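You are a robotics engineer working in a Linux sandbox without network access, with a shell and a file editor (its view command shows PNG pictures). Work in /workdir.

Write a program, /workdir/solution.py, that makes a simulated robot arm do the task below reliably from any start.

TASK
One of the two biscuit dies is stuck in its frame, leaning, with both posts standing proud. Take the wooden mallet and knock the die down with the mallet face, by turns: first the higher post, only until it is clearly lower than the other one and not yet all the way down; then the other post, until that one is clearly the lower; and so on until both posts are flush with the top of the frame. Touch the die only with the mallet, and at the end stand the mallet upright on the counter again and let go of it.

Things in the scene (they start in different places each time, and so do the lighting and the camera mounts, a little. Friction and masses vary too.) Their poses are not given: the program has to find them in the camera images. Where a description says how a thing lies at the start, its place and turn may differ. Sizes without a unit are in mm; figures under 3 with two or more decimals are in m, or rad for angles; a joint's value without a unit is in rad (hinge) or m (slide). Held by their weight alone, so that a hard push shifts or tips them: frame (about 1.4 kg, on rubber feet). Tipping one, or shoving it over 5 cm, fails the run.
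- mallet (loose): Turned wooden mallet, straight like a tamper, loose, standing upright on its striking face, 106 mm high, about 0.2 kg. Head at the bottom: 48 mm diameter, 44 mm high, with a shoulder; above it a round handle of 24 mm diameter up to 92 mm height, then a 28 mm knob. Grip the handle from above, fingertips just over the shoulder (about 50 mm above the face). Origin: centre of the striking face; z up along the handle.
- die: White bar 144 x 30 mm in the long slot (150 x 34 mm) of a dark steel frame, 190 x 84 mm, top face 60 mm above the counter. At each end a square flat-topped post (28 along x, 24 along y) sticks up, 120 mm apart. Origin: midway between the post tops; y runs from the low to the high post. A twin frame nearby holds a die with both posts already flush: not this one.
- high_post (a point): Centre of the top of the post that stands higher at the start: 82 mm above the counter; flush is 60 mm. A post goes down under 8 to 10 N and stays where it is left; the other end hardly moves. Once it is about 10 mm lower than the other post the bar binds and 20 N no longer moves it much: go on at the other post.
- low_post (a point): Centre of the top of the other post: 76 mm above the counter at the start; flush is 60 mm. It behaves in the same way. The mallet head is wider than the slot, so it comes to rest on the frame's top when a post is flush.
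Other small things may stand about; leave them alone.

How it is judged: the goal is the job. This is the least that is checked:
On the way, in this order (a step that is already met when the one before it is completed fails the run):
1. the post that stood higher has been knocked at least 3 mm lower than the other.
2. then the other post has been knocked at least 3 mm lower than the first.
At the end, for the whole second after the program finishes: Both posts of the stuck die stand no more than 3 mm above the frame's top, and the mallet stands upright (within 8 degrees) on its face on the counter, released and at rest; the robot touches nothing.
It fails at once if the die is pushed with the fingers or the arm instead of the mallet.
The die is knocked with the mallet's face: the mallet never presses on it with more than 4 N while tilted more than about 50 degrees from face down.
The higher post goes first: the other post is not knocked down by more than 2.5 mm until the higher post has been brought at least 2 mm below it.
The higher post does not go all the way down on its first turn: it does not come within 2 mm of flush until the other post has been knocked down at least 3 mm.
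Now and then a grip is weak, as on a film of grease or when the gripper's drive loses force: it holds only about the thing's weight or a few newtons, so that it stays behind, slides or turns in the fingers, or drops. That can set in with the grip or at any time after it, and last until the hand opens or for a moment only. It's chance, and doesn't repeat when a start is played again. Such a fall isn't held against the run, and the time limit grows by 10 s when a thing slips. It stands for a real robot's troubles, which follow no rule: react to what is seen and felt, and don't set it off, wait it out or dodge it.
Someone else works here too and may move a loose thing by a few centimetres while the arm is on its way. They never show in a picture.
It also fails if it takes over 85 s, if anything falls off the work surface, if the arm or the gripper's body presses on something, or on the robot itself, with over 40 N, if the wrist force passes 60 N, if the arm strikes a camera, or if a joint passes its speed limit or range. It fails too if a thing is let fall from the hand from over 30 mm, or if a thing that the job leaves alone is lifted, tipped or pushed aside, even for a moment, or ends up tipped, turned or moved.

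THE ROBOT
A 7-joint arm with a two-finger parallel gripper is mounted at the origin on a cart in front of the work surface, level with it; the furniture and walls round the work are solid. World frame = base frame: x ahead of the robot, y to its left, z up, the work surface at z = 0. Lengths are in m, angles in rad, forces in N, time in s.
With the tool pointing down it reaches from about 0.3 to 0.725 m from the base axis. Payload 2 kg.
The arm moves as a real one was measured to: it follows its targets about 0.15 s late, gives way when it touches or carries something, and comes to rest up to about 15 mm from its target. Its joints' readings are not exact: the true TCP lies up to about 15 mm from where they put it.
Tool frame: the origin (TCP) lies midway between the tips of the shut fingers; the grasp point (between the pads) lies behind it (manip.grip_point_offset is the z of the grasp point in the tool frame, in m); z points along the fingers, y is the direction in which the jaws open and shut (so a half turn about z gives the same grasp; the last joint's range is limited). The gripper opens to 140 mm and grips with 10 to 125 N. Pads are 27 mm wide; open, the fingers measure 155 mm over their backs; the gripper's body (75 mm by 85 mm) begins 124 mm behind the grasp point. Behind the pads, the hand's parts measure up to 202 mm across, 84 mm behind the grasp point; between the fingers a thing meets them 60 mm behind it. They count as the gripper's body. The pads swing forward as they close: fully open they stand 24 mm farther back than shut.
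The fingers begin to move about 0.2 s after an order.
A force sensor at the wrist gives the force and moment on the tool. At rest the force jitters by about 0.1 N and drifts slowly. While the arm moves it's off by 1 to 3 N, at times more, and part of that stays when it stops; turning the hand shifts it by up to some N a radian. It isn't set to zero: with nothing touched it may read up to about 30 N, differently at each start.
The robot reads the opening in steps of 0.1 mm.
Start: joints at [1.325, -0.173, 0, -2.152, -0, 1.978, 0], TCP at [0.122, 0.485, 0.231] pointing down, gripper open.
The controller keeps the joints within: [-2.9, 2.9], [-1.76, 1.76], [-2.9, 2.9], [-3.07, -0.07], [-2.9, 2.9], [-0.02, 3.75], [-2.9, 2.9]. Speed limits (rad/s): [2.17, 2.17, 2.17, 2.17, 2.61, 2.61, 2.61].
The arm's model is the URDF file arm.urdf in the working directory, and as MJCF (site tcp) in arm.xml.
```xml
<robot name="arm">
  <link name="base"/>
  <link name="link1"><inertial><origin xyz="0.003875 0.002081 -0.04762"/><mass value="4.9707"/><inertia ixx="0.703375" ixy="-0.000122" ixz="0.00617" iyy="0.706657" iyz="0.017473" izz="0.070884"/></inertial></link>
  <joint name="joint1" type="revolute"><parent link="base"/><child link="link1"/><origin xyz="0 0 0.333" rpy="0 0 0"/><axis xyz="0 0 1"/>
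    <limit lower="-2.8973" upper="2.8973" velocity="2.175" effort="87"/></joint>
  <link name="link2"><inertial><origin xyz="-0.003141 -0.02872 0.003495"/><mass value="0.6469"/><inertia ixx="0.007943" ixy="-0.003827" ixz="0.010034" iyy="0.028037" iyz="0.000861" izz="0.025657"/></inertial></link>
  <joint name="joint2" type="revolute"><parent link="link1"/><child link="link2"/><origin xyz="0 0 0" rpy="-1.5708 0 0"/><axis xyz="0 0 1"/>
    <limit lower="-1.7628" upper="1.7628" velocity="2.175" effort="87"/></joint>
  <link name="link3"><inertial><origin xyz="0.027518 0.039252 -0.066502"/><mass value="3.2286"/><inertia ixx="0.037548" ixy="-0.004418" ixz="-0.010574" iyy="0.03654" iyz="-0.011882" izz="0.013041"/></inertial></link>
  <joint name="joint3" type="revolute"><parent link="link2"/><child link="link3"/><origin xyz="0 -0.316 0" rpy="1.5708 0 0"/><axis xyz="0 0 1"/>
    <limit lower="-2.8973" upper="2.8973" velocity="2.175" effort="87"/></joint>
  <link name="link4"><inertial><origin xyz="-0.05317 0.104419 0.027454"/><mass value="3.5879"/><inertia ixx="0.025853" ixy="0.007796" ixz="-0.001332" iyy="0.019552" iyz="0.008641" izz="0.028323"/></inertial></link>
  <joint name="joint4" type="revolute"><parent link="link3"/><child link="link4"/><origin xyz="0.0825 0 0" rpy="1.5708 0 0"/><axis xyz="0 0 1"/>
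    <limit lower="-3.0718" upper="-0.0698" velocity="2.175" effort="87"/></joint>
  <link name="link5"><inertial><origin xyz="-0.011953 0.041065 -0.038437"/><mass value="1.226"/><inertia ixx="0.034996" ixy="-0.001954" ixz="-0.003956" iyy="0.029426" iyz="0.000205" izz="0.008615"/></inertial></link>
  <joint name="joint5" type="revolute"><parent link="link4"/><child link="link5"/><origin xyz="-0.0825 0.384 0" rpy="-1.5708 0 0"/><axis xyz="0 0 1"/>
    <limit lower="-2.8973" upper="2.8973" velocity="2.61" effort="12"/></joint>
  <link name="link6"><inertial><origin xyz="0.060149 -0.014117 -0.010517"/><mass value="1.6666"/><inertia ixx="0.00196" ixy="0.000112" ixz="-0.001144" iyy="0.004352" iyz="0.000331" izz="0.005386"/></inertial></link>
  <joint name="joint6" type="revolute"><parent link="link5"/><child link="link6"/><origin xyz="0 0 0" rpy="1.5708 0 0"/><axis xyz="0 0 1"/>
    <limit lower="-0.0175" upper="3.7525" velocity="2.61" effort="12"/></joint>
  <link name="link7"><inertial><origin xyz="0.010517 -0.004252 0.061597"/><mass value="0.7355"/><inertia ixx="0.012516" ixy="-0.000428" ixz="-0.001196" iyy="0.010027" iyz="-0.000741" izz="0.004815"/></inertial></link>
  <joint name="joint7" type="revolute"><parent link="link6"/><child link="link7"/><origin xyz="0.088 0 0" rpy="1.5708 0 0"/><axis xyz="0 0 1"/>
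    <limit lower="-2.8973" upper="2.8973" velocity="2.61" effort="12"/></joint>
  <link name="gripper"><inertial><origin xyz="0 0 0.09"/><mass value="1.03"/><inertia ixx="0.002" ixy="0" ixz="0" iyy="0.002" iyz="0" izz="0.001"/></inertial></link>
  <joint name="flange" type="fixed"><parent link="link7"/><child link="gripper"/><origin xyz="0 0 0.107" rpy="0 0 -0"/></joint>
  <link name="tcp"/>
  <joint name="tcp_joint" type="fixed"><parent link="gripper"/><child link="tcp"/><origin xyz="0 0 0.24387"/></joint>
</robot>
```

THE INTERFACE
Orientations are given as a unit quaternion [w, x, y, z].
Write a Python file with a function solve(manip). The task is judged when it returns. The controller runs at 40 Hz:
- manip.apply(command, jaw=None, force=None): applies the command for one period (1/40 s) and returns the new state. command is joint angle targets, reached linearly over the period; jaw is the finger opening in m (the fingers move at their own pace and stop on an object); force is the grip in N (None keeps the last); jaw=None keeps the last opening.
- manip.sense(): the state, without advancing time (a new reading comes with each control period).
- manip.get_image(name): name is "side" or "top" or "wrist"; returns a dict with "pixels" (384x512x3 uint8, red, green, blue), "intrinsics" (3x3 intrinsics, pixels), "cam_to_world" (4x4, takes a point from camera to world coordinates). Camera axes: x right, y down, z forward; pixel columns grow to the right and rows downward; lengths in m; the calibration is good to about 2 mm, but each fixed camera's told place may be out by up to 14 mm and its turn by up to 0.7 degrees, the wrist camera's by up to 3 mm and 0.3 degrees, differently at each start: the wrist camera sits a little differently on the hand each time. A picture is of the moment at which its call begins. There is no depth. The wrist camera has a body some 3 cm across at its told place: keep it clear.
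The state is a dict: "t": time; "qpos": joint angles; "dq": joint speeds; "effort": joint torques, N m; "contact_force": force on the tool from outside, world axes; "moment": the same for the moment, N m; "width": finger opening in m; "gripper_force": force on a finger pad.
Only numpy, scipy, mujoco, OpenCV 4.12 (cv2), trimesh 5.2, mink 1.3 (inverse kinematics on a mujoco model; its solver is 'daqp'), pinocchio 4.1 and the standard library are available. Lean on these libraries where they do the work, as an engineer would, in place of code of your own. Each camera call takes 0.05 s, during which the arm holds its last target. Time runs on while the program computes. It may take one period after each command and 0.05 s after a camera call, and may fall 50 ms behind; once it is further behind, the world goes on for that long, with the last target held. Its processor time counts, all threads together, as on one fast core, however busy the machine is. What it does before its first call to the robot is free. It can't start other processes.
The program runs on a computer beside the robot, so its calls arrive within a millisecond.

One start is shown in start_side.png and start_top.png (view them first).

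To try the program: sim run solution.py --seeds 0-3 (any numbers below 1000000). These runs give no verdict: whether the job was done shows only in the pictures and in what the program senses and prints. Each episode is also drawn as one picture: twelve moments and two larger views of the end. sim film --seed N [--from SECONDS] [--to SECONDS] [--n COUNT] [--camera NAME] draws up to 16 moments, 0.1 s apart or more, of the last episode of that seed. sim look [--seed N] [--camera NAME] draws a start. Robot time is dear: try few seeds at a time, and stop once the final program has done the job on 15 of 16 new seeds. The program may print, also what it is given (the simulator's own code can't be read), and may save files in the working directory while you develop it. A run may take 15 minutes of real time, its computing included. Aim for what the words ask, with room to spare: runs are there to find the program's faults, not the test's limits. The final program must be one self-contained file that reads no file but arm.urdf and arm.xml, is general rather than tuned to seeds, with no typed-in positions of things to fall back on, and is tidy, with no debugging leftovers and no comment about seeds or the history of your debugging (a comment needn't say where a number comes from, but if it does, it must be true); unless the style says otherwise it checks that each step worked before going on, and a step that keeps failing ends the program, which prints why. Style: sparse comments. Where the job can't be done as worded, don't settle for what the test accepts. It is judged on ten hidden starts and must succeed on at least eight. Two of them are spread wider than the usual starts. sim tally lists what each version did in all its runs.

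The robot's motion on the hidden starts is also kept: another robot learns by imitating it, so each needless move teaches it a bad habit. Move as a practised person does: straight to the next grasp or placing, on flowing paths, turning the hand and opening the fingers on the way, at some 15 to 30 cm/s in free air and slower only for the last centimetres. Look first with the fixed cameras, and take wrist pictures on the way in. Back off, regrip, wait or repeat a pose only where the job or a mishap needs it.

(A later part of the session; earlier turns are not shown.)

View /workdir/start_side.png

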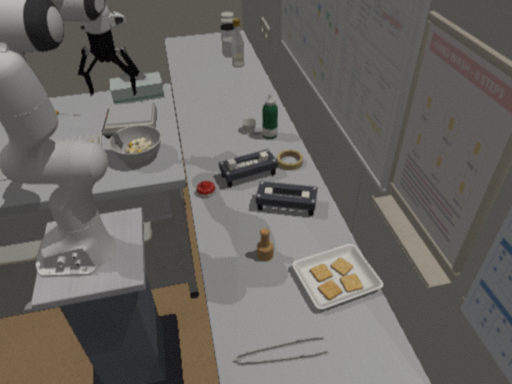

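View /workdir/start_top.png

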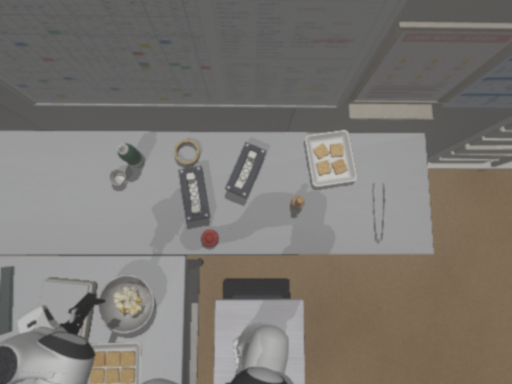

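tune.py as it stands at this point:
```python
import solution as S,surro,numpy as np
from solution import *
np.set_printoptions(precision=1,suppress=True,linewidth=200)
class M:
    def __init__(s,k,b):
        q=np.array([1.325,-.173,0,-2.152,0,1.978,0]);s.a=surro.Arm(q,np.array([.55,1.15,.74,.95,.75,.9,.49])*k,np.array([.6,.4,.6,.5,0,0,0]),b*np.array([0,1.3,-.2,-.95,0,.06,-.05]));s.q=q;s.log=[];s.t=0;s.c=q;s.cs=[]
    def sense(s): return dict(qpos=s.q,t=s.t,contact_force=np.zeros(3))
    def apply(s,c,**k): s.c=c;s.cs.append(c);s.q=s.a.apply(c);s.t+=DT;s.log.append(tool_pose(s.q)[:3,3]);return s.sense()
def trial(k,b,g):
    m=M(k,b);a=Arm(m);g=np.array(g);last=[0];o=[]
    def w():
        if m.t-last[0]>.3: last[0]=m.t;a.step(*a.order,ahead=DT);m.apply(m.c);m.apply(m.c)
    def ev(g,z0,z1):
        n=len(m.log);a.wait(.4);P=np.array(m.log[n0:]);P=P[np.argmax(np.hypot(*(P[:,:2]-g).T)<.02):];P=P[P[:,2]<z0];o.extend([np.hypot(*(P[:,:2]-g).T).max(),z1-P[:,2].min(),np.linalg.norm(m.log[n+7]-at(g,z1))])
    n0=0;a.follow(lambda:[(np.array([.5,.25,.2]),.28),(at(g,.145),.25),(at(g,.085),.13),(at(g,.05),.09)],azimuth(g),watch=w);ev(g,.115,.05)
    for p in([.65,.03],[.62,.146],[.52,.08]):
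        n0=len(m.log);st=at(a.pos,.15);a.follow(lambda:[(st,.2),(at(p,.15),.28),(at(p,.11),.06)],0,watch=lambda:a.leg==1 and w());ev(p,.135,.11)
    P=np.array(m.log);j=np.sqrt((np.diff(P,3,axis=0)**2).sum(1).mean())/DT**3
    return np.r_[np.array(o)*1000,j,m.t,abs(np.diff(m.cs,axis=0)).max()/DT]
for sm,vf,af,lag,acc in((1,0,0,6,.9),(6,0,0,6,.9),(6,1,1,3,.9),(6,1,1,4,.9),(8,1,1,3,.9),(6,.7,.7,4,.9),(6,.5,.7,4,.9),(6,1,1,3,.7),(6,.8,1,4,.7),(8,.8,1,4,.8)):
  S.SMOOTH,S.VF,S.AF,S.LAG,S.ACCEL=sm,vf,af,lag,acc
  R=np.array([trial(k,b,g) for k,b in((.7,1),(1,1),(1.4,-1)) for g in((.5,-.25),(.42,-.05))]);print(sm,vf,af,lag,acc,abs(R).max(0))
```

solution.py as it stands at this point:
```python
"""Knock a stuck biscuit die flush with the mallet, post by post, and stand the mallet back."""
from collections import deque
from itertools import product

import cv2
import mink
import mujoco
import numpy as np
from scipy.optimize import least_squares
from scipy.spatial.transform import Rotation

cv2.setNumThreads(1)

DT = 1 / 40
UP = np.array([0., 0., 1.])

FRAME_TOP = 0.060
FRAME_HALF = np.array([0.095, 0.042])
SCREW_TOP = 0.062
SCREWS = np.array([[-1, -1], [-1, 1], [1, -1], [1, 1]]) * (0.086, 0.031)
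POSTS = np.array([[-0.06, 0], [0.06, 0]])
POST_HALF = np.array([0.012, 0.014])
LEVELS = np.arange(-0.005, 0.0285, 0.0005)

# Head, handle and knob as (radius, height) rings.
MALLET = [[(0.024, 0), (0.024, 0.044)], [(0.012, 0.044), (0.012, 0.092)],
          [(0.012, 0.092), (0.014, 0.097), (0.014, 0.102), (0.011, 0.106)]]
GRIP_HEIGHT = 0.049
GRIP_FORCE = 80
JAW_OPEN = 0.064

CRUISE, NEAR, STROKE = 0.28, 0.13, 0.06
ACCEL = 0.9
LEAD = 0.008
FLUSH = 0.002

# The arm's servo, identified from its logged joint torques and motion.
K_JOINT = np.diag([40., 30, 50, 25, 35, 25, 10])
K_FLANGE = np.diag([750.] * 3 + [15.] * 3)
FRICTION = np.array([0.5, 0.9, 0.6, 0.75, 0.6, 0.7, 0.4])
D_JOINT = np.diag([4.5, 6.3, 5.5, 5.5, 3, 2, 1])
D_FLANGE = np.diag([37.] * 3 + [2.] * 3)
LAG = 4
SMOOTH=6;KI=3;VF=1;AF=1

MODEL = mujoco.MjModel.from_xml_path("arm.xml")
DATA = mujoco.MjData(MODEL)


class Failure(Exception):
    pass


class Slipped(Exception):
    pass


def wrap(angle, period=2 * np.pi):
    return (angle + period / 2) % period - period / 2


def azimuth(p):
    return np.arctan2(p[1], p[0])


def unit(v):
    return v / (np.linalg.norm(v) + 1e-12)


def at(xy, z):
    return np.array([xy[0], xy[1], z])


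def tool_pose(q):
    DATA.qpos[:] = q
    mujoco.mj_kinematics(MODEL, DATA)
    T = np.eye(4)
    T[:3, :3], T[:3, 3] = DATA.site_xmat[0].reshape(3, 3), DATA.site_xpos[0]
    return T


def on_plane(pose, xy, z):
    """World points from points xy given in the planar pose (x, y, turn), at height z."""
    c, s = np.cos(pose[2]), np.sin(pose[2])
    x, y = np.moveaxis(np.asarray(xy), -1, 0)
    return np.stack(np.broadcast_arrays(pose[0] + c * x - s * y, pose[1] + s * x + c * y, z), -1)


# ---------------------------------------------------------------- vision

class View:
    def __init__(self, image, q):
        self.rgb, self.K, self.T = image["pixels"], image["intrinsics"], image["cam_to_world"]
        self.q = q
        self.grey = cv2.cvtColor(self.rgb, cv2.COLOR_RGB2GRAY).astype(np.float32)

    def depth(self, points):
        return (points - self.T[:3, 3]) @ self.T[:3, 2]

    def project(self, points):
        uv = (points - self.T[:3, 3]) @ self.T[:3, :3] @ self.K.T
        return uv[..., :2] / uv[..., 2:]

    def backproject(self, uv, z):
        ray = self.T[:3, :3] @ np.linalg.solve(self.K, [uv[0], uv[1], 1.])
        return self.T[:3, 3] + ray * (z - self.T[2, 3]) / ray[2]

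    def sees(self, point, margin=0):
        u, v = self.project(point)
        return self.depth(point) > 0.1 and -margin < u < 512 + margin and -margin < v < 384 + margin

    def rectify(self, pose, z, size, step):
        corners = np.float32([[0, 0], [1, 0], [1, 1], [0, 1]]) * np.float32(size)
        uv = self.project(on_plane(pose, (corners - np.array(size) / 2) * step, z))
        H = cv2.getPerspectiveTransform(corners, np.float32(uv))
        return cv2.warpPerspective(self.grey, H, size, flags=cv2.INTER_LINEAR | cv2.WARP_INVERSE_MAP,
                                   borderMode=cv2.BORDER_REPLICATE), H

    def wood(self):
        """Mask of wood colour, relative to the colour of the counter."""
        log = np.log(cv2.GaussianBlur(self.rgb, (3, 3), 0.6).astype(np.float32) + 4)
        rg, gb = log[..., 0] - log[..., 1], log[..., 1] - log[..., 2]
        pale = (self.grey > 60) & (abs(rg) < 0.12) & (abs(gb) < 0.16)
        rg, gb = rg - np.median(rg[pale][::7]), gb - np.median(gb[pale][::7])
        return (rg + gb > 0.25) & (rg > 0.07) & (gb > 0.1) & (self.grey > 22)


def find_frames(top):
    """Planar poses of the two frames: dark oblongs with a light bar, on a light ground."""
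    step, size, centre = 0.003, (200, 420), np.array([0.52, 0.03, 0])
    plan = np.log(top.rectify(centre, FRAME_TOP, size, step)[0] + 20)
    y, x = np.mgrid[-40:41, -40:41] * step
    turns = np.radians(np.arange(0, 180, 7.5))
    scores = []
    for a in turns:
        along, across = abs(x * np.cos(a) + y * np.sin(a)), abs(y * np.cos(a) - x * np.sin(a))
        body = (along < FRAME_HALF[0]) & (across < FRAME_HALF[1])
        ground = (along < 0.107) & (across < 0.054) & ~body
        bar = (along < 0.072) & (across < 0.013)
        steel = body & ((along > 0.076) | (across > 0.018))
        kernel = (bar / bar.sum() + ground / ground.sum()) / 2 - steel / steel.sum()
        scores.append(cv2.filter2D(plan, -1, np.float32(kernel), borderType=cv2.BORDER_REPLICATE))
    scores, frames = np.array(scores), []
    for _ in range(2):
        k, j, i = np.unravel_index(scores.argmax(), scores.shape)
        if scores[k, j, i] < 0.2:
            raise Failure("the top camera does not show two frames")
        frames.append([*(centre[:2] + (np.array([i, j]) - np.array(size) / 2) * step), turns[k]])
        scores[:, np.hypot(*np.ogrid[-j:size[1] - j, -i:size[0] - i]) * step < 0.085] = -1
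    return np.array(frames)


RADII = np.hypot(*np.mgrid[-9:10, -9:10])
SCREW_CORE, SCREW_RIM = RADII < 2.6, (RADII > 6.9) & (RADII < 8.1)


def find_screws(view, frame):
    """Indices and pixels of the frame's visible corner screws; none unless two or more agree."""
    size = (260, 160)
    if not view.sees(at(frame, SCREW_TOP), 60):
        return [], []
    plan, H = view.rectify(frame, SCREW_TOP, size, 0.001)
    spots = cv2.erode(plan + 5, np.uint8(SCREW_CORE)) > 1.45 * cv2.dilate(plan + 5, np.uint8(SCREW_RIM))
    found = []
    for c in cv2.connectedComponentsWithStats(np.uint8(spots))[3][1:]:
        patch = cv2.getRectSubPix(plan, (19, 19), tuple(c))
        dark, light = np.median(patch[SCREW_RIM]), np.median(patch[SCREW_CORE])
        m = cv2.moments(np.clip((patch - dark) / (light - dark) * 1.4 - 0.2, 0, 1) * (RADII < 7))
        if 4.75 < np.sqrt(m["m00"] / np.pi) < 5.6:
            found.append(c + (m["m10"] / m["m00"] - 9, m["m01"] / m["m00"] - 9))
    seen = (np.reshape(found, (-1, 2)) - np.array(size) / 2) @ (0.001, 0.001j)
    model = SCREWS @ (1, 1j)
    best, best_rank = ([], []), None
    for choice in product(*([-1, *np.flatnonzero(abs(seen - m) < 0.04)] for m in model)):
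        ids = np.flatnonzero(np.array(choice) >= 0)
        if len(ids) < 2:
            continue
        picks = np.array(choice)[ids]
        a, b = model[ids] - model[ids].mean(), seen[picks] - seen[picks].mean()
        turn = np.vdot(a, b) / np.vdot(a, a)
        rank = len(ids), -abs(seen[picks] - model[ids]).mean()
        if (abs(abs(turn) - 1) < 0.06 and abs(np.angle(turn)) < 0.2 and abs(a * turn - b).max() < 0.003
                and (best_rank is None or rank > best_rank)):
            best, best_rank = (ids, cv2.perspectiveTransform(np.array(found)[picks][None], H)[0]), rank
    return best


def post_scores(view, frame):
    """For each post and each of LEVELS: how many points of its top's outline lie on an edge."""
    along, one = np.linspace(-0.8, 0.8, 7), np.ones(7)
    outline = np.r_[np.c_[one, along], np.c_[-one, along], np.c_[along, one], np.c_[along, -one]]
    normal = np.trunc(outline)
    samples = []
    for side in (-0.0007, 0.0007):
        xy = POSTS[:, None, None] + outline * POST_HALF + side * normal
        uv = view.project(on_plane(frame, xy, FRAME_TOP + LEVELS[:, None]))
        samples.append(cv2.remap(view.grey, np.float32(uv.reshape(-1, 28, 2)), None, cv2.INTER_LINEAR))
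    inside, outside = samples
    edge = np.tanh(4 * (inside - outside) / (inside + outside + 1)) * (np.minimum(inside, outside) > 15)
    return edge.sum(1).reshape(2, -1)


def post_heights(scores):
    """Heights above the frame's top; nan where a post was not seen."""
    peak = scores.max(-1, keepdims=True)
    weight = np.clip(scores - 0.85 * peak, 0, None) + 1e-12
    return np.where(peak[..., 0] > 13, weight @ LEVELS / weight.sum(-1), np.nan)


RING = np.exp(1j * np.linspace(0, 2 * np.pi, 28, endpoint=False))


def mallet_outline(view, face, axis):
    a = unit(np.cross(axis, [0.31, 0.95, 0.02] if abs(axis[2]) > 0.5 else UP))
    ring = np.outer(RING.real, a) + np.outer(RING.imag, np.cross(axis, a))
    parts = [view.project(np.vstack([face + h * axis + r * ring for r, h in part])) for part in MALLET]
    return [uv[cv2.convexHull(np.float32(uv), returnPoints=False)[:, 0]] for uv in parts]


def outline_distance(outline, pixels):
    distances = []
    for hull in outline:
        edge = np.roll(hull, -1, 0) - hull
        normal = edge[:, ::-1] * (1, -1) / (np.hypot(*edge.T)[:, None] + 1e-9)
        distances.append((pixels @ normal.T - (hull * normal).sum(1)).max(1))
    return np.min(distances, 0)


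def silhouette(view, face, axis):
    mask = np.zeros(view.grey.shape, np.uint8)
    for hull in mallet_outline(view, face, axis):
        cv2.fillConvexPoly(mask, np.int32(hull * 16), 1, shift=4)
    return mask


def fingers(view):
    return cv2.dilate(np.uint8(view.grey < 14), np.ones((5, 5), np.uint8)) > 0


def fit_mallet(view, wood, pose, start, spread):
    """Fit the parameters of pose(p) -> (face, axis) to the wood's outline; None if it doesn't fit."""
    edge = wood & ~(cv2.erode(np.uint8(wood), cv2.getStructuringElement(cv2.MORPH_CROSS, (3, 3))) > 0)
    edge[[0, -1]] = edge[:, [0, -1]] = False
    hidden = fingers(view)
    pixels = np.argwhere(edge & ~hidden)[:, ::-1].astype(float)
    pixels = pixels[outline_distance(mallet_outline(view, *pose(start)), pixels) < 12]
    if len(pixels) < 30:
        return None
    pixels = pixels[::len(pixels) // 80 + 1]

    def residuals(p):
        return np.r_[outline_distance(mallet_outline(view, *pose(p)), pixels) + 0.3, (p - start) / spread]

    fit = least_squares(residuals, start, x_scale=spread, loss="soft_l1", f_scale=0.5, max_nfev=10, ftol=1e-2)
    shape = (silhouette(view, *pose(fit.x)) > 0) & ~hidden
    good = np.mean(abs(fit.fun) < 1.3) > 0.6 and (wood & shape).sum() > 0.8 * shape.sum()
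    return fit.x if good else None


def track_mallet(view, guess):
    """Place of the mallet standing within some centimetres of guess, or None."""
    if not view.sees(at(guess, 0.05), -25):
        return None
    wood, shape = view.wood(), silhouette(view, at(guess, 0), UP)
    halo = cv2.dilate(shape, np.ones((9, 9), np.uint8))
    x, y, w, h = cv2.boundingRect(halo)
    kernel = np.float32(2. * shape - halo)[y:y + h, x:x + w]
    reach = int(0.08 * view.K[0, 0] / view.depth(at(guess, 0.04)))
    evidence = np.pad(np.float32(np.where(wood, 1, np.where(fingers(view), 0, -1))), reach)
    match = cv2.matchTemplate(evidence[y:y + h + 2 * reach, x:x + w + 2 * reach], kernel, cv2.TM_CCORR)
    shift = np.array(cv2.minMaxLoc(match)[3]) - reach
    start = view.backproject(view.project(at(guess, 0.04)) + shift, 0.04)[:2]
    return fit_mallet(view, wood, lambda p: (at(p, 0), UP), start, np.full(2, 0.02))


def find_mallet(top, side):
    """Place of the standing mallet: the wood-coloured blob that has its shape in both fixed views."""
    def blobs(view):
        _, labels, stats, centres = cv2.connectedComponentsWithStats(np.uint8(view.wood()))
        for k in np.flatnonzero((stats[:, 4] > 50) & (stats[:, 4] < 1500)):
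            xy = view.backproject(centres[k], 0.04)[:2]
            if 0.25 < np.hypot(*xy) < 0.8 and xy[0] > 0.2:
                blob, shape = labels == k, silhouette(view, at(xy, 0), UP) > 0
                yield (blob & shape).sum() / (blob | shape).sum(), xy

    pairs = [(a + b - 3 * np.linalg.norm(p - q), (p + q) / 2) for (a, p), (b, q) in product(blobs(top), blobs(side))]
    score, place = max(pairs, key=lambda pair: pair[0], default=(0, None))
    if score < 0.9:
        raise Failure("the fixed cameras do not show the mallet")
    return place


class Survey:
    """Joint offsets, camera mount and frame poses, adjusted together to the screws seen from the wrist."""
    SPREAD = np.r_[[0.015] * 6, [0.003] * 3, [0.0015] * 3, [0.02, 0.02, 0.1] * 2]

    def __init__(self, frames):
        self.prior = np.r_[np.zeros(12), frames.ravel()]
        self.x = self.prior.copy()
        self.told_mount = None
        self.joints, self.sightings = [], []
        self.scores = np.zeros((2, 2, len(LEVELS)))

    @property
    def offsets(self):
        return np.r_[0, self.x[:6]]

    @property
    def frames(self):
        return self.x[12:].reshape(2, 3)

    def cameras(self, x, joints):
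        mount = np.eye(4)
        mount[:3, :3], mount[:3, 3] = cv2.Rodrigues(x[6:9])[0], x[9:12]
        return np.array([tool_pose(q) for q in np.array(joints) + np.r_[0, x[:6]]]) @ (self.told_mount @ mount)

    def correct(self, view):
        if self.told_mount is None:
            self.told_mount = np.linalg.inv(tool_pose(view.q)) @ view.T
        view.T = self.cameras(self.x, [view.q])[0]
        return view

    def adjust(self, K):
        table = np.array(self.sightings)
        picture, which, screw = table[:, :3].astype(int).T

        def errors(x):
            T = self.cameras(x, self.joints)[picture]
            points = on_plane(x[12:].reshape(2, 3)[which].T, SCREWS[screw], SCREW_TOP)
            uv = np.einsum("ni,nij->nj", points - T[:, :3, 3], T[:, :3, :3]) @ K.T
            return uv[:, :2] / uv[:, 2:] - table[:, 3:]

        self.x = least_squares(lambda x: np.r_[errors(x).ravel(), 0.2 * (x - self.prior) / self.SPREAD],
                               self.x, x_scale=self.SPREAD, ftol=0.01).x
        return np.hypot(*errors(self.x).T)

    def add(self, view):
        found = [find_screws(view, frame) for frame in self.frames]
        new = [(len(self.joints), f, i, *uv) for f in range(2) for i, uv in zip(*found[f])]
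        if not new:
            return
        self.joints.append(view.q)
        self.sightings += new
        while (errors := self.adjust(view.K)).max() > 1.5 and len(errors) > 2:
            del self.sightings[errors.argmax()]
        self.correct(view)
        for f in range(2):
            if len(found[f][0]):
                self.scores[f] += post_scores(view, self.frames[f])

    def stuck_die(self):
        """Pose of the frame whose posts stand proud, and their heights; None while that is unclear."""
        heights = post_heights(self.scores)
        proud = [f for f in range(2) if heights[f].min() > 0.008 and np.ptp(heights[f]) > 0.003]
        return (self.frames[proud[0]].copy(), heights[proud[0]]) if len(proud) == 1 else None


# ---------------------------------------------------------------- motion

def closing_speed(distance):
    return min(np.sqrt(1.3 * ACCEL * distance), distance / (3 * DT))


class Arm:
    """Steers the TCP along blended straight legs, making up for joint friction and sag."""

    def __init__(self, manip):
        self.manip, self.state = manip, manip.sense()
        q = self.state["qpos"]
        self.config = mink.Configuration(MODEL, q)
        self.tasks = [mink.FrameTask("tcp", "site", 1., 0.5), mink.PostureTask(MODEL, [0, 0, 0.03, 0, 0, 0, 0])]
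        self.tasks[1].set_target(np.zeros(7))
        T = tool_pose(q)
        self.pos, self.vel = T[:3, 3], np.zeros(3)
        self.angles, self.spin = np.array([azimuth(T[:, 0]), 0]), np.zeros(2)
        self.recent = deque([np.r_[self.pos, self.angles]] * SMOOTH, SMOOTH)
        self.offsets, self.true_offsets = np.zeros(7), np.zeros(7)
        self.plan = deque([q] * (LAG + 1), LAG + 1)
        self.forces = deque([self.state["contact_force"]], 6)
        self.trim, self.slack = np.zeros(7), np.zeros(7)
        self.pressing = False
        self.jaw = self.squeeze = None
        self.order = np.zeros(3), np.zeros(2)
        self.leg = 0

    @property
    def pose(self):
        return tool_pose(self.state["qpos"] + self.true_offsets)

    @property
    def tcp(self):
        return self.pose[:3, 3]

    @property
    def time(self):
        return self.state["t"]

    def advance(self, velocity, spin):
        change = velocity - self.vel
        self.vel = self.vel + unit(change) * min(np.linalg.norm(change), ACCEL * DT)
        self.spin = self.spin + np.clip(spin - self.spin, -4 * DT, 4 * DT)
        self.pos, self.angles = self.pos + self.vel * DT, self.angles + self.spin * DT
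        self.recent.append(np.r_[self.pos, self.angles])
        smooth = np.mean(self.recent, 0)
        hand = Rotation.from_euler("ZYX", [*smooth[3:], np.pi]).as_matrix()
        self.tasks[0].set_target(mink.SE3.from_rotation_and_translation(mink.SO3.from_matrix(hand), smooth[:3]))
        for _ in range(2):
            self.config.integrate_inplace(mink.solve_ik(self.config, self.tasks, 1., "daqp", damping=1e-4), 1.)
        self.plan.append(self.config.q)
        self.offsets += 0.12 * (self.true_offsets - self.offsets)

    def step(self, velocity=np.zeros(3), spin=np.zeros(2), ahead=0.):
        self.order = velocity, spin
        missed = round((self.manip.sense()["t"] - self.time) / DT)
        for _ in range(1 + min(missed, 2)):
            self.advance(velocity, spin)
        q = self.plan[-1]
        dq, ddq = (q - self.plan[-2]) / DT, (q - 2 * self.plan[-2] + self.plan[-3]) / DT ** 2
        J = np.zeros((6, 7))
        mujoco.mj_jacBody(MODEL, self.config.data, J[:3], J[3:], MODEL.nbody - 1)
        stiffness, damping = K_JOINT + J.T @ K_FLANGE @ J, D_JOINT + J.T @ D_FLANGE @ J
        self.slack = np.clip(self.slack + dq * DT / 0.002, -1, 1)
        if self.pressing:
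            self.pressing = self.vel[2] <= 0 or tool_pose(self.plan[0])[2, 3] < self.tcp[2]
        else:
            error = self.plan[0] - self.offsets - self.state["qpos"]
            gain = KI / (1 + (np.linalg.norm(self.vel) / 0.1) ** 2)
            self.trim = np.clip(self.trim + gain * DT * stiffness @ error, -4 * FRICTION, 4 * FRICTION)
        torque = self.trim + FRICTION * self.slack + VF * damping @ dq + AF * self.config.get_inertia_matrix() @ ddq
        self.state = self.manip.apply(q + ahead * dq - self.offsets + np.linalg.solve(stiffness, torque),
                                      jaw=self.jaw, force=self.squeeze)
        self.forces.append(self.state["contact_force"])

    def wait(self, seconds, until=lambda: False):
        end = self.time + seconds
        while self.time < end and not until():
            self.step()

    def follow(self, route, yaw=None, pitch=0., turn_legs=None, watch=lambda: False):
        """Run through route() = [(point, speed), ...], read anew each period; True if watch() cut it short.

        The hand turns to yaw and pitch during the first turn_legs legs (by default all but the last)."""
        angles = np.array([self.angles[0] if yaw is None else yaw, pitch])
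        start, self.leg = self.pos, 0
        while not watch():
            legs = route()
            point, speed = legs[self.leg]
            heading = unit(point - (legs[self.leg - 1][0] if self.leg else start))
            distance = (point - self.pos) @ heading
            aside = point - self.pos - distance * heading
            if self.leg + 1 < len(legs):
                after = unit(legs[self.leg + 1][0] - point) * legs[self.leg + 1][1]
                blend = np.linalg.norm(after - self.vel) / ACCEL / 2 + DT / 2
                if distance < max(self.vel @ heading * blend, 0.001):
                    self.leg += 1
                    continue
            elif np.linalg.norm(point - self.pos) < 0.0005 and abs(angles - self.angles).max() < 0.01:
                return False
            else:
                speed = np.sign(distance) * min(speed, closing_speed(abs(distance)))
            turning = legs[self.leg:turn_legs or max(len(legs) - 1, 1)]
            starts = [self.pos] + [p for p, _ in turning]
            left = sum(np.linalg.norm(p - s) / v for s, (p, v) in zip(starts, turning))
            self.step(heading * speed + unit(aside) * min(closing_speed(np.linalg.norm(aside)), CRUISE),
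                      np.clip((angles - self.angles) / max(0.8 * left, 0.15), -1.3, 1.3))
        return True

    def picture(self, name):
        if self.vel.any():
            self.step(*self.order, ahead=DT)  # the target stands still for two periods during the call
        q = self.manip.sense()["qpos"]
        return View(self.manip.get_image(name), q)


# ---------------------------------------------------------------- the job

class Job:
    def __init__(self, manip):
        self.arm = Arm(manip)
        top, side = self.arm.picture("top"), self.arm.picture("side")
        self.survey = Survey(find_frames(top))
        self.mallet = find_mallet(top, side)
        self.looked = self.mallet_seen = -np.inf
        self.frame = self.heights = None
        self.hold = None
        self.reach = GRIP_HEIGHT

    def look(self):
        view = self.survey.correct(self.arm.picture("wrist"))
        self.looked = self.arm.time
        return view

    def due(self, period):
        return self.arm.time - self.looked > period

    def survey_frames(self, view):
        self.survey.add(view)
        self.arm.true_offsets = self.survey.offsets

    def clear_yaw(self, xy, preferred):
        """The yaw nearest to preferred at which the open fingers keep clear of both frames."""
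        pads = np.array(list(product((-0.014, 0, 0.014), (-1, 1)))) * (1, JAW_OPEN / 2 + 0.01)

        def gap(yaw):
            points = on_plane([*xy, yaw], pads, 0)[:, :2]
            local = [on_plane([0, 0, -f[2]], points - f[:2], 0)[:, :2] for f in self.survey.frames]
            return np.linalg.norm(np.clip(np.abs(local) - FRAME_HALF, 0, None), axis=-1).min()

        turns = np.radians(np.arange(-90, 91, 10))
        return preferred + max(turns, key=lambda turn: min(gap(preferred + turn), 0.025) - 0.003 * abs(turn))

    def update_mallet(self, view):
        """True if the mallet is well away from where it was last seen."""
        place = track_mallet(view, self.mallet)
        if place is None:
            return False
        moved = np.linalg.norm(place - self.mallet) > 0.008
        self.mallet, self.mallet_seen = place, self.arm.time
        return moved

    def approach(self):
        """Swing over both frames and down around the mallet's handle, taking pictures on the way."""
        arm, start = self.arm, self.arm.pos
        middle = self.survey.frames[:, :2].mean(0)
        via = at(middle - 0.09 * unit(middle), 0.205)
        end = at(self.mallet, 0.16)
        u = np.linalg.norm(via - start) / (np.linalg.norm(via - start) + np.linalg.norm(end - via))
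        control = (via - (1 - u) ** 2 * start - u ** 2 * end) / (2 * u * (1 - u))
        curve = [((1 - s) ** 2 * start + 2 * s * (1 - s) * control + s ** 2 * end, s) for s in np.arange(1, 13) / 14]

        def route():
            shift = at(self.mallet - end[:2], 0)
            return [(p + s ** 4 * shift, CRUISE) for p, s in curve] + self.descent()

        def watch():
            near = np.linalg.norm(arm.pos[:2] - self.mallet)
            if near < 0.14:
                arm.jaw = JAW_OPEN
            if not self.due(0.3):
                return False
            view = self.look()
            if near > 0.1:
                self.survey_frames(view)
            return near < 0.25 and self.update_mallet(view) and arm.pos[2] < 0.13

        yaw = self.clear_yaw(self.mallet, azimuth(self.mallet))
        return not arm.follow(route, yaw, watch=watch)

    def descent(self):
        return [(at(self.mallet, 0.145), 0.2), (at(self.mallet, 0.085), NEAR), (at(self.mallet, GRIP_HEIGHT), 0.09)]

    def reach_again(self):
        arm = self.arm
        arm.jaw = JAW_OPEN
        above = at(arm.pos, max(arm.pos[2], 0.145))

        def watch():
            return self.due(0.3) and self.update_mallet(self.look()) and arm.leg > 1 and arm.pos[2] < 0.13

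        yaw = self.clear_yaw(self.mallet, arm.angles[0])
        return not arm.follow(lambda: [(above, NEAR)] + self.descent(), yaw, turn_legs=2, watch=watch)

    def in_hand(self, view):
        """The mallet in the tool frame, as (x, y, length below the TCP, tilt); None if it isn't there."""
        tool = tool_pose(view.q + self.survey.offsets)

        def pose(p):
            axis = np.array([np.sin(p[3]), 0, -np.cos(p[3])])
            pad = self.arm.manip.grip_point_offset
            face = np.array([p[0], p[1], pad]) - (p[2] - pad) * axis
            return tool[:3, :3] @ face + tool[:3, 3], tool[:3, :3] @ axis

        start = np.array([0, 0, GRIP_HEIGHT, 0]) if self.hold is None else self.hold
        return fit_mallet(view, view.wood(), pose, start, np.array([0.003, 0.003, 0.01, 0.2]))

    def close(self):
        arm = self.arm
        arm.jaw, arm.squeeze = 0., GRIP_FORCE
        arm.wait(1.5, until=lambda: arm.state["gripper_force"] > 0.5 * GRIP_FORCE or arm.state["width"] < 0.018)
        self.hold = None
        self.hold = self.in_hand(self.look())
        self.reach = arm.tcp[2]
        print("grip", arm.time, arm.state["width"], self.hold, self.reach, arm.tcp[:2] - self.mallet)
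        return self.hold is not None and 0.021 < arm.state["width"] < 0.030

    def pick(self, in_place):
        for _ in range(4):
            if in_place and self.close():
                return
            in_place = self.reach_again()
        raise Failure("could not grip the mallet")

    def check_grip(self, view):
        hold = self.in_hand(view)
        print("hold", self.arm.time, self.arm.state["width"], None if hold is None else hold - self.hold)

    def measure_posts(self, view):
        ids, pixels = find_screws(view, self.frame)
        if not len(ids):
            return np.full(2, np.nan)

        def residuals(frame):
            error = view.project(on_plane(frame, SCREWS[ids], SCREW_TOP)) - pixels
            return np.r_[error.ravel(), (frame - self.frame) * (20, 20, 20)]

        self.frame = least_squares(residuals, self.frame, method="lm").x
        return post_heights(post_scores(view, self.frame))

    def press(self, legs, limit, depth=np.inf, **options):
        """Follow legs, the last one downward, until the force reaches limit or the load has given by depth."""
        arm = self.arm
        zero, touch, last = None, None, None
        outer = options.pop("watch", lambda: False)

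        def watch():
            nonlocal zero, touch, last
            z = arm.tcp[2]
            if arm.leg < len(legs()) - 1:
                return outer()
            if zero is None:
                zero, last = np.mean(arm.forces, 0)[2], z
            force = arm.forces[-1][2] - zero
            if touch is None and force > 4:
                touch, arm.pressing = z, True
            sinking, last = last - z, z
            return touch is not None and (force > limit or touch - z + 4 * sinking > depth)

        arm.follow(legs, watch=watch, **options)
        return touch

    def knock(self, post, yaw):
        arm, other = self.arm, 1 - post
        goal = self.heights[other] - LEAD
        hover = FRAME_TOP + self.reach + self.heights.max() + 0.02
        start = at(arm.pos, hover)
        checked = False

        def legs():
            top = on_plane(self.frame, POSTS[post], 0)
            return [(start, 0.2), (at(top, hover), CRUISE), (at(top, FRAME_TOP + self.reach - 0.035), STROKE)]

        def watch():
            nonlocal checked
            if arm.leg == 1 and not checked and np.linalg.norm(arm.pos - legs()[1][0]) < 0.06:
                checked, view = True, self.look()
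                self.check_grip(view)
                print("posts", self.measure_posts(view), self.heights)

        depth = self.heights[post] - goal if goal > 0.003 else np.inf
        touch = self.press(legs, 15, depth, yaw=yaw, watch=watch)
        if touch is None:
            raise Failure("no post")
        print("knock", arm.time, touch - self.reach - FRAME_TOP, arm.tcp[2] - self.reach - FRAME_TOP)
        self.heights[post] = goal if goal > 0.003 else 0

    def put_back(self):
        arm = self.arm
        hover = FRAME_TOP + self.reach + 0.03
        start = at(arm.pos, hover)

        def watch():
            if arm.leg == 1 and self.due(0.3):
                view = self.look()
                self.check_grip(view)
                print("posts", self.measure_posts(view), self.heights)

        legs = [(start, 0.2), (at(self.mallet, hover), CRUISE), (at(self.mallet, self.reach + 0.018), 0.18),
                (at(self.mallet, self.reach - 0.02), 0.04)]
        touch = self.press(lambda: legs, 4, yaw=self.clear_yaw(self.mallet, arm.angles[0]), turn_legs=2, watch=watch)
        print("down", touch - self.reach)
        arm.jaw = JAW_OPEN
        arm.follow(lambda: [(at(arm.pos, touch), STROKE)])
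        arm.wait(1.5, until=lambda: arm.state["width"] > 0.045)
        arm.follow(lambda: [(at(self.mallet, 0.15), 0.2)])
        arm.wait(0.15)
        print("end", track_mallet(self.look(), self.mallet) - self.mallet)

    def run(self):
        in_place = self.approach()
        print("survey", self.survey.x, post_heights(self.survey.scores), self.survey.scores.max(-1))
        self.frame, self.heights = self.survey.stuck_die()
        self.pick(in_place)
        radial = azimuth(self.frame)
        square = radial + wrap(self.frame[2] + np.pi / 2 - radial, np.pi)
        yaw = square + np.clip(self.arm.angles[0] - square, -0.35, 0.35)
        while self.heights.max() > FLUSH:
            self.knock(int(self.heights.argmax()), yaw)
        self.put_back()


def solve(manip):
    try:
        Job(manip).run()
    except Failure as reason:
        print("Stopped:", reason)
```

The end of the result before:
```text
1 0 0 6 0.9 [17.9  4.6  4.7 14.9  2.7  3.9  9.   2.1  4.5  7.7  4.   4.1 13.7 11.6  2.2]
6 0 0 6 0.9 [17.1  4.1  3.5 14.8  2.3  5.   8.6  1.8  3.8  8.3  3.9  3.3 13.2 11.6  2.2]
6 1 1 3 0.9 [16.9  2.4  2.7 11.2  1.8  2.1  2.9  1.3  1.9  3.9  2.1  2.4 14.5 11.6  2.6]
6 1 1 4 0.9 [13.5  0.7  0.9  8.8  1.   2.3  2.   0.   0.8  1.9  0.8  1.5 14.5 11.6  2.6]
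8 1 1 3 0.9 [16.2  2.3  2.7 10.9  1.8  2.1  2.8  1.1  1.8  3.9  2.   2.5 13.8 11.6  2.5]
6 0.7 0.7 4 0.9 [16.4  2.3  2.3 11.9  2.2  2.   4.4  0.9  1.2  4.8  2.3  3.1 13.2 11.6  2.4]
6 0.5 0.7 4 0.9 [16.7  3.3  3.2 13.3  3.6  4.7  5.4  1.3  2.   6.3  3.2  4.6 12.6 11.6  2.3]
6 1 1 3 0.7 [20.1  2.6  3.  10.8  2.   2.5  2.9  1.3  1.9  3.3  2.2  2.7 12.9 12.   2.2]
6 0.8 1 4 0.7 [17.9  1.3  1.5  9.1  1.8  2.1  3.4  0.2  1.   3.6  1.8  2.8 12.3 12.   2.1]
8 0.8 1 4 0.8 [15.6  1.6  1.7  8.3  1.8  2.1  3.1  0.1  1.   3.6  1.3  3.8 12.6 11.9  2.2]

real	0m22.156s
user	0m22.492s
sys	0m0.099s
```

```bash
cd /workdir; python - <<'E'
s=open('solution.py').read()
s=s.replace("spin=np.zeros(2), ahead=0.):\n        self.order = velocity, spin\n","spin=np.zeros(2)):\n")
s=s.replace('''        missed = round((self.manip.sense()["t"] - self.time) / DT)
        for _ in range(1 + min(missed, 2)):
            self.advance(velocity, spin)
''','''        self.advance(velocity, spin)
        self.state = self.manip.sense()
        self.plan_time = max(self.plan_time, self.time - 3 * DT) + DT
        if self.plan_time < self.time + DT / 2:
            return
''')
s=s.replace('''        self.state = self.manip.apply(q + ahead * dq - self.offsets + np.linalg.solve(stiffness, torque),
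                                      jaw=self.jaw, force=self.squeeze)
''','''        self.target = q - self.offsets + np.linalg.solve(stiffness, torque)
        self.state = self.manip.apply(self.target, jaw=self.jaw, force=self.squeeze)
''')
s=s.replace("        self.order = np.zeros(3), np.zeros(2)\n","        self.target, self.plan_time = q, self.time\n")
a=s.index("    def picture(self"); b=s.index("# ---------------------------------------------------------------- the job")
s=s[:a]+'''    def picture(self, name):
        if self.vel.any():  # the target stands still during the call, so run it ahead
            self.manip.apply(self.target + 2 * (self.plan[-1] - self.plan[-2]))
        q = self.manip.sense()["qpos"]
        view = View(self.manip.get_image(name), q)
        self.state = self.manip.sense()
        return view


'''+s[b:]
open('solution.py','w').write(s)
s=open('tune.py').read()
s=s.replace("last[0]=m.t;a.step(*a.order,ahead=DT);m.apply","last[0]=m.t;m.apply(a.target+2*(a.plan[-1]-a.plan[-2]));m.apply")
s=s.replace("((1,0,0,6,.9),(6,0,0,6,.9),(6,1,1,3,.9),(6,1,1,4,.9),(8,1,1,3,.9),(6,.7,.7,4,.9),(6,.5,.7,4,.9),(6,1,1,3,.7),(6,.8,1,4,.7),(8,.8,1,4,.8))","((6,1,1,4,.9),(8,1,1,4,.9),(8,1,1,4,.8),(6,.8,.8,4,.8),(8,.8,.8,4,.8),(8,.8,1,4,.8))")
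open('tune.py','w').write(s)
E
time python tune.py
```

```text
6 1 1 4 0.9 [ 6.8  1.   1.3  4.3  0.5  2.1  2.9  0.1  0.8  2.3  1.   1.4 14.8 11.4  3. ]
8 1 1 4 0.9 [ 6.3  0.8  1.1  4.5  0.5  2.3  2.8  0.1  0.8  2.7  1.   1.6 14.4 11.4  3. ]
8 1 1 4 0.8 [ 7.4  1.5  1.9  3.5  0.5  2.4  2.2  0.2  0.7  1.9  0.7  1.4 13.4 11.5  2.8]
6 0.8 0.8 4 0.8 [ 9.7  1.8  1.9  4.4  1.2  2.   3.3  0.6  1.1  3.8  1.7  2.5 13.7 11.5  2.7]
8 0.8 0.8 4 0.8 [ 9.2  2.7  2.7  4.1  1.2  2.4  2.9  0.5  1.4  3.7  1.7  2.8 12.9 11.5  2.6]
8 0.8 1 4 0.8 [ 8.   2.2  2.2  4.5  1.6  2.4  2.   0.1  1.2  3.7  1.2  4.2 12.9 11.5  2.6]

real	0m13.276s
user	0m13.727s
sys	0m0.075s
```

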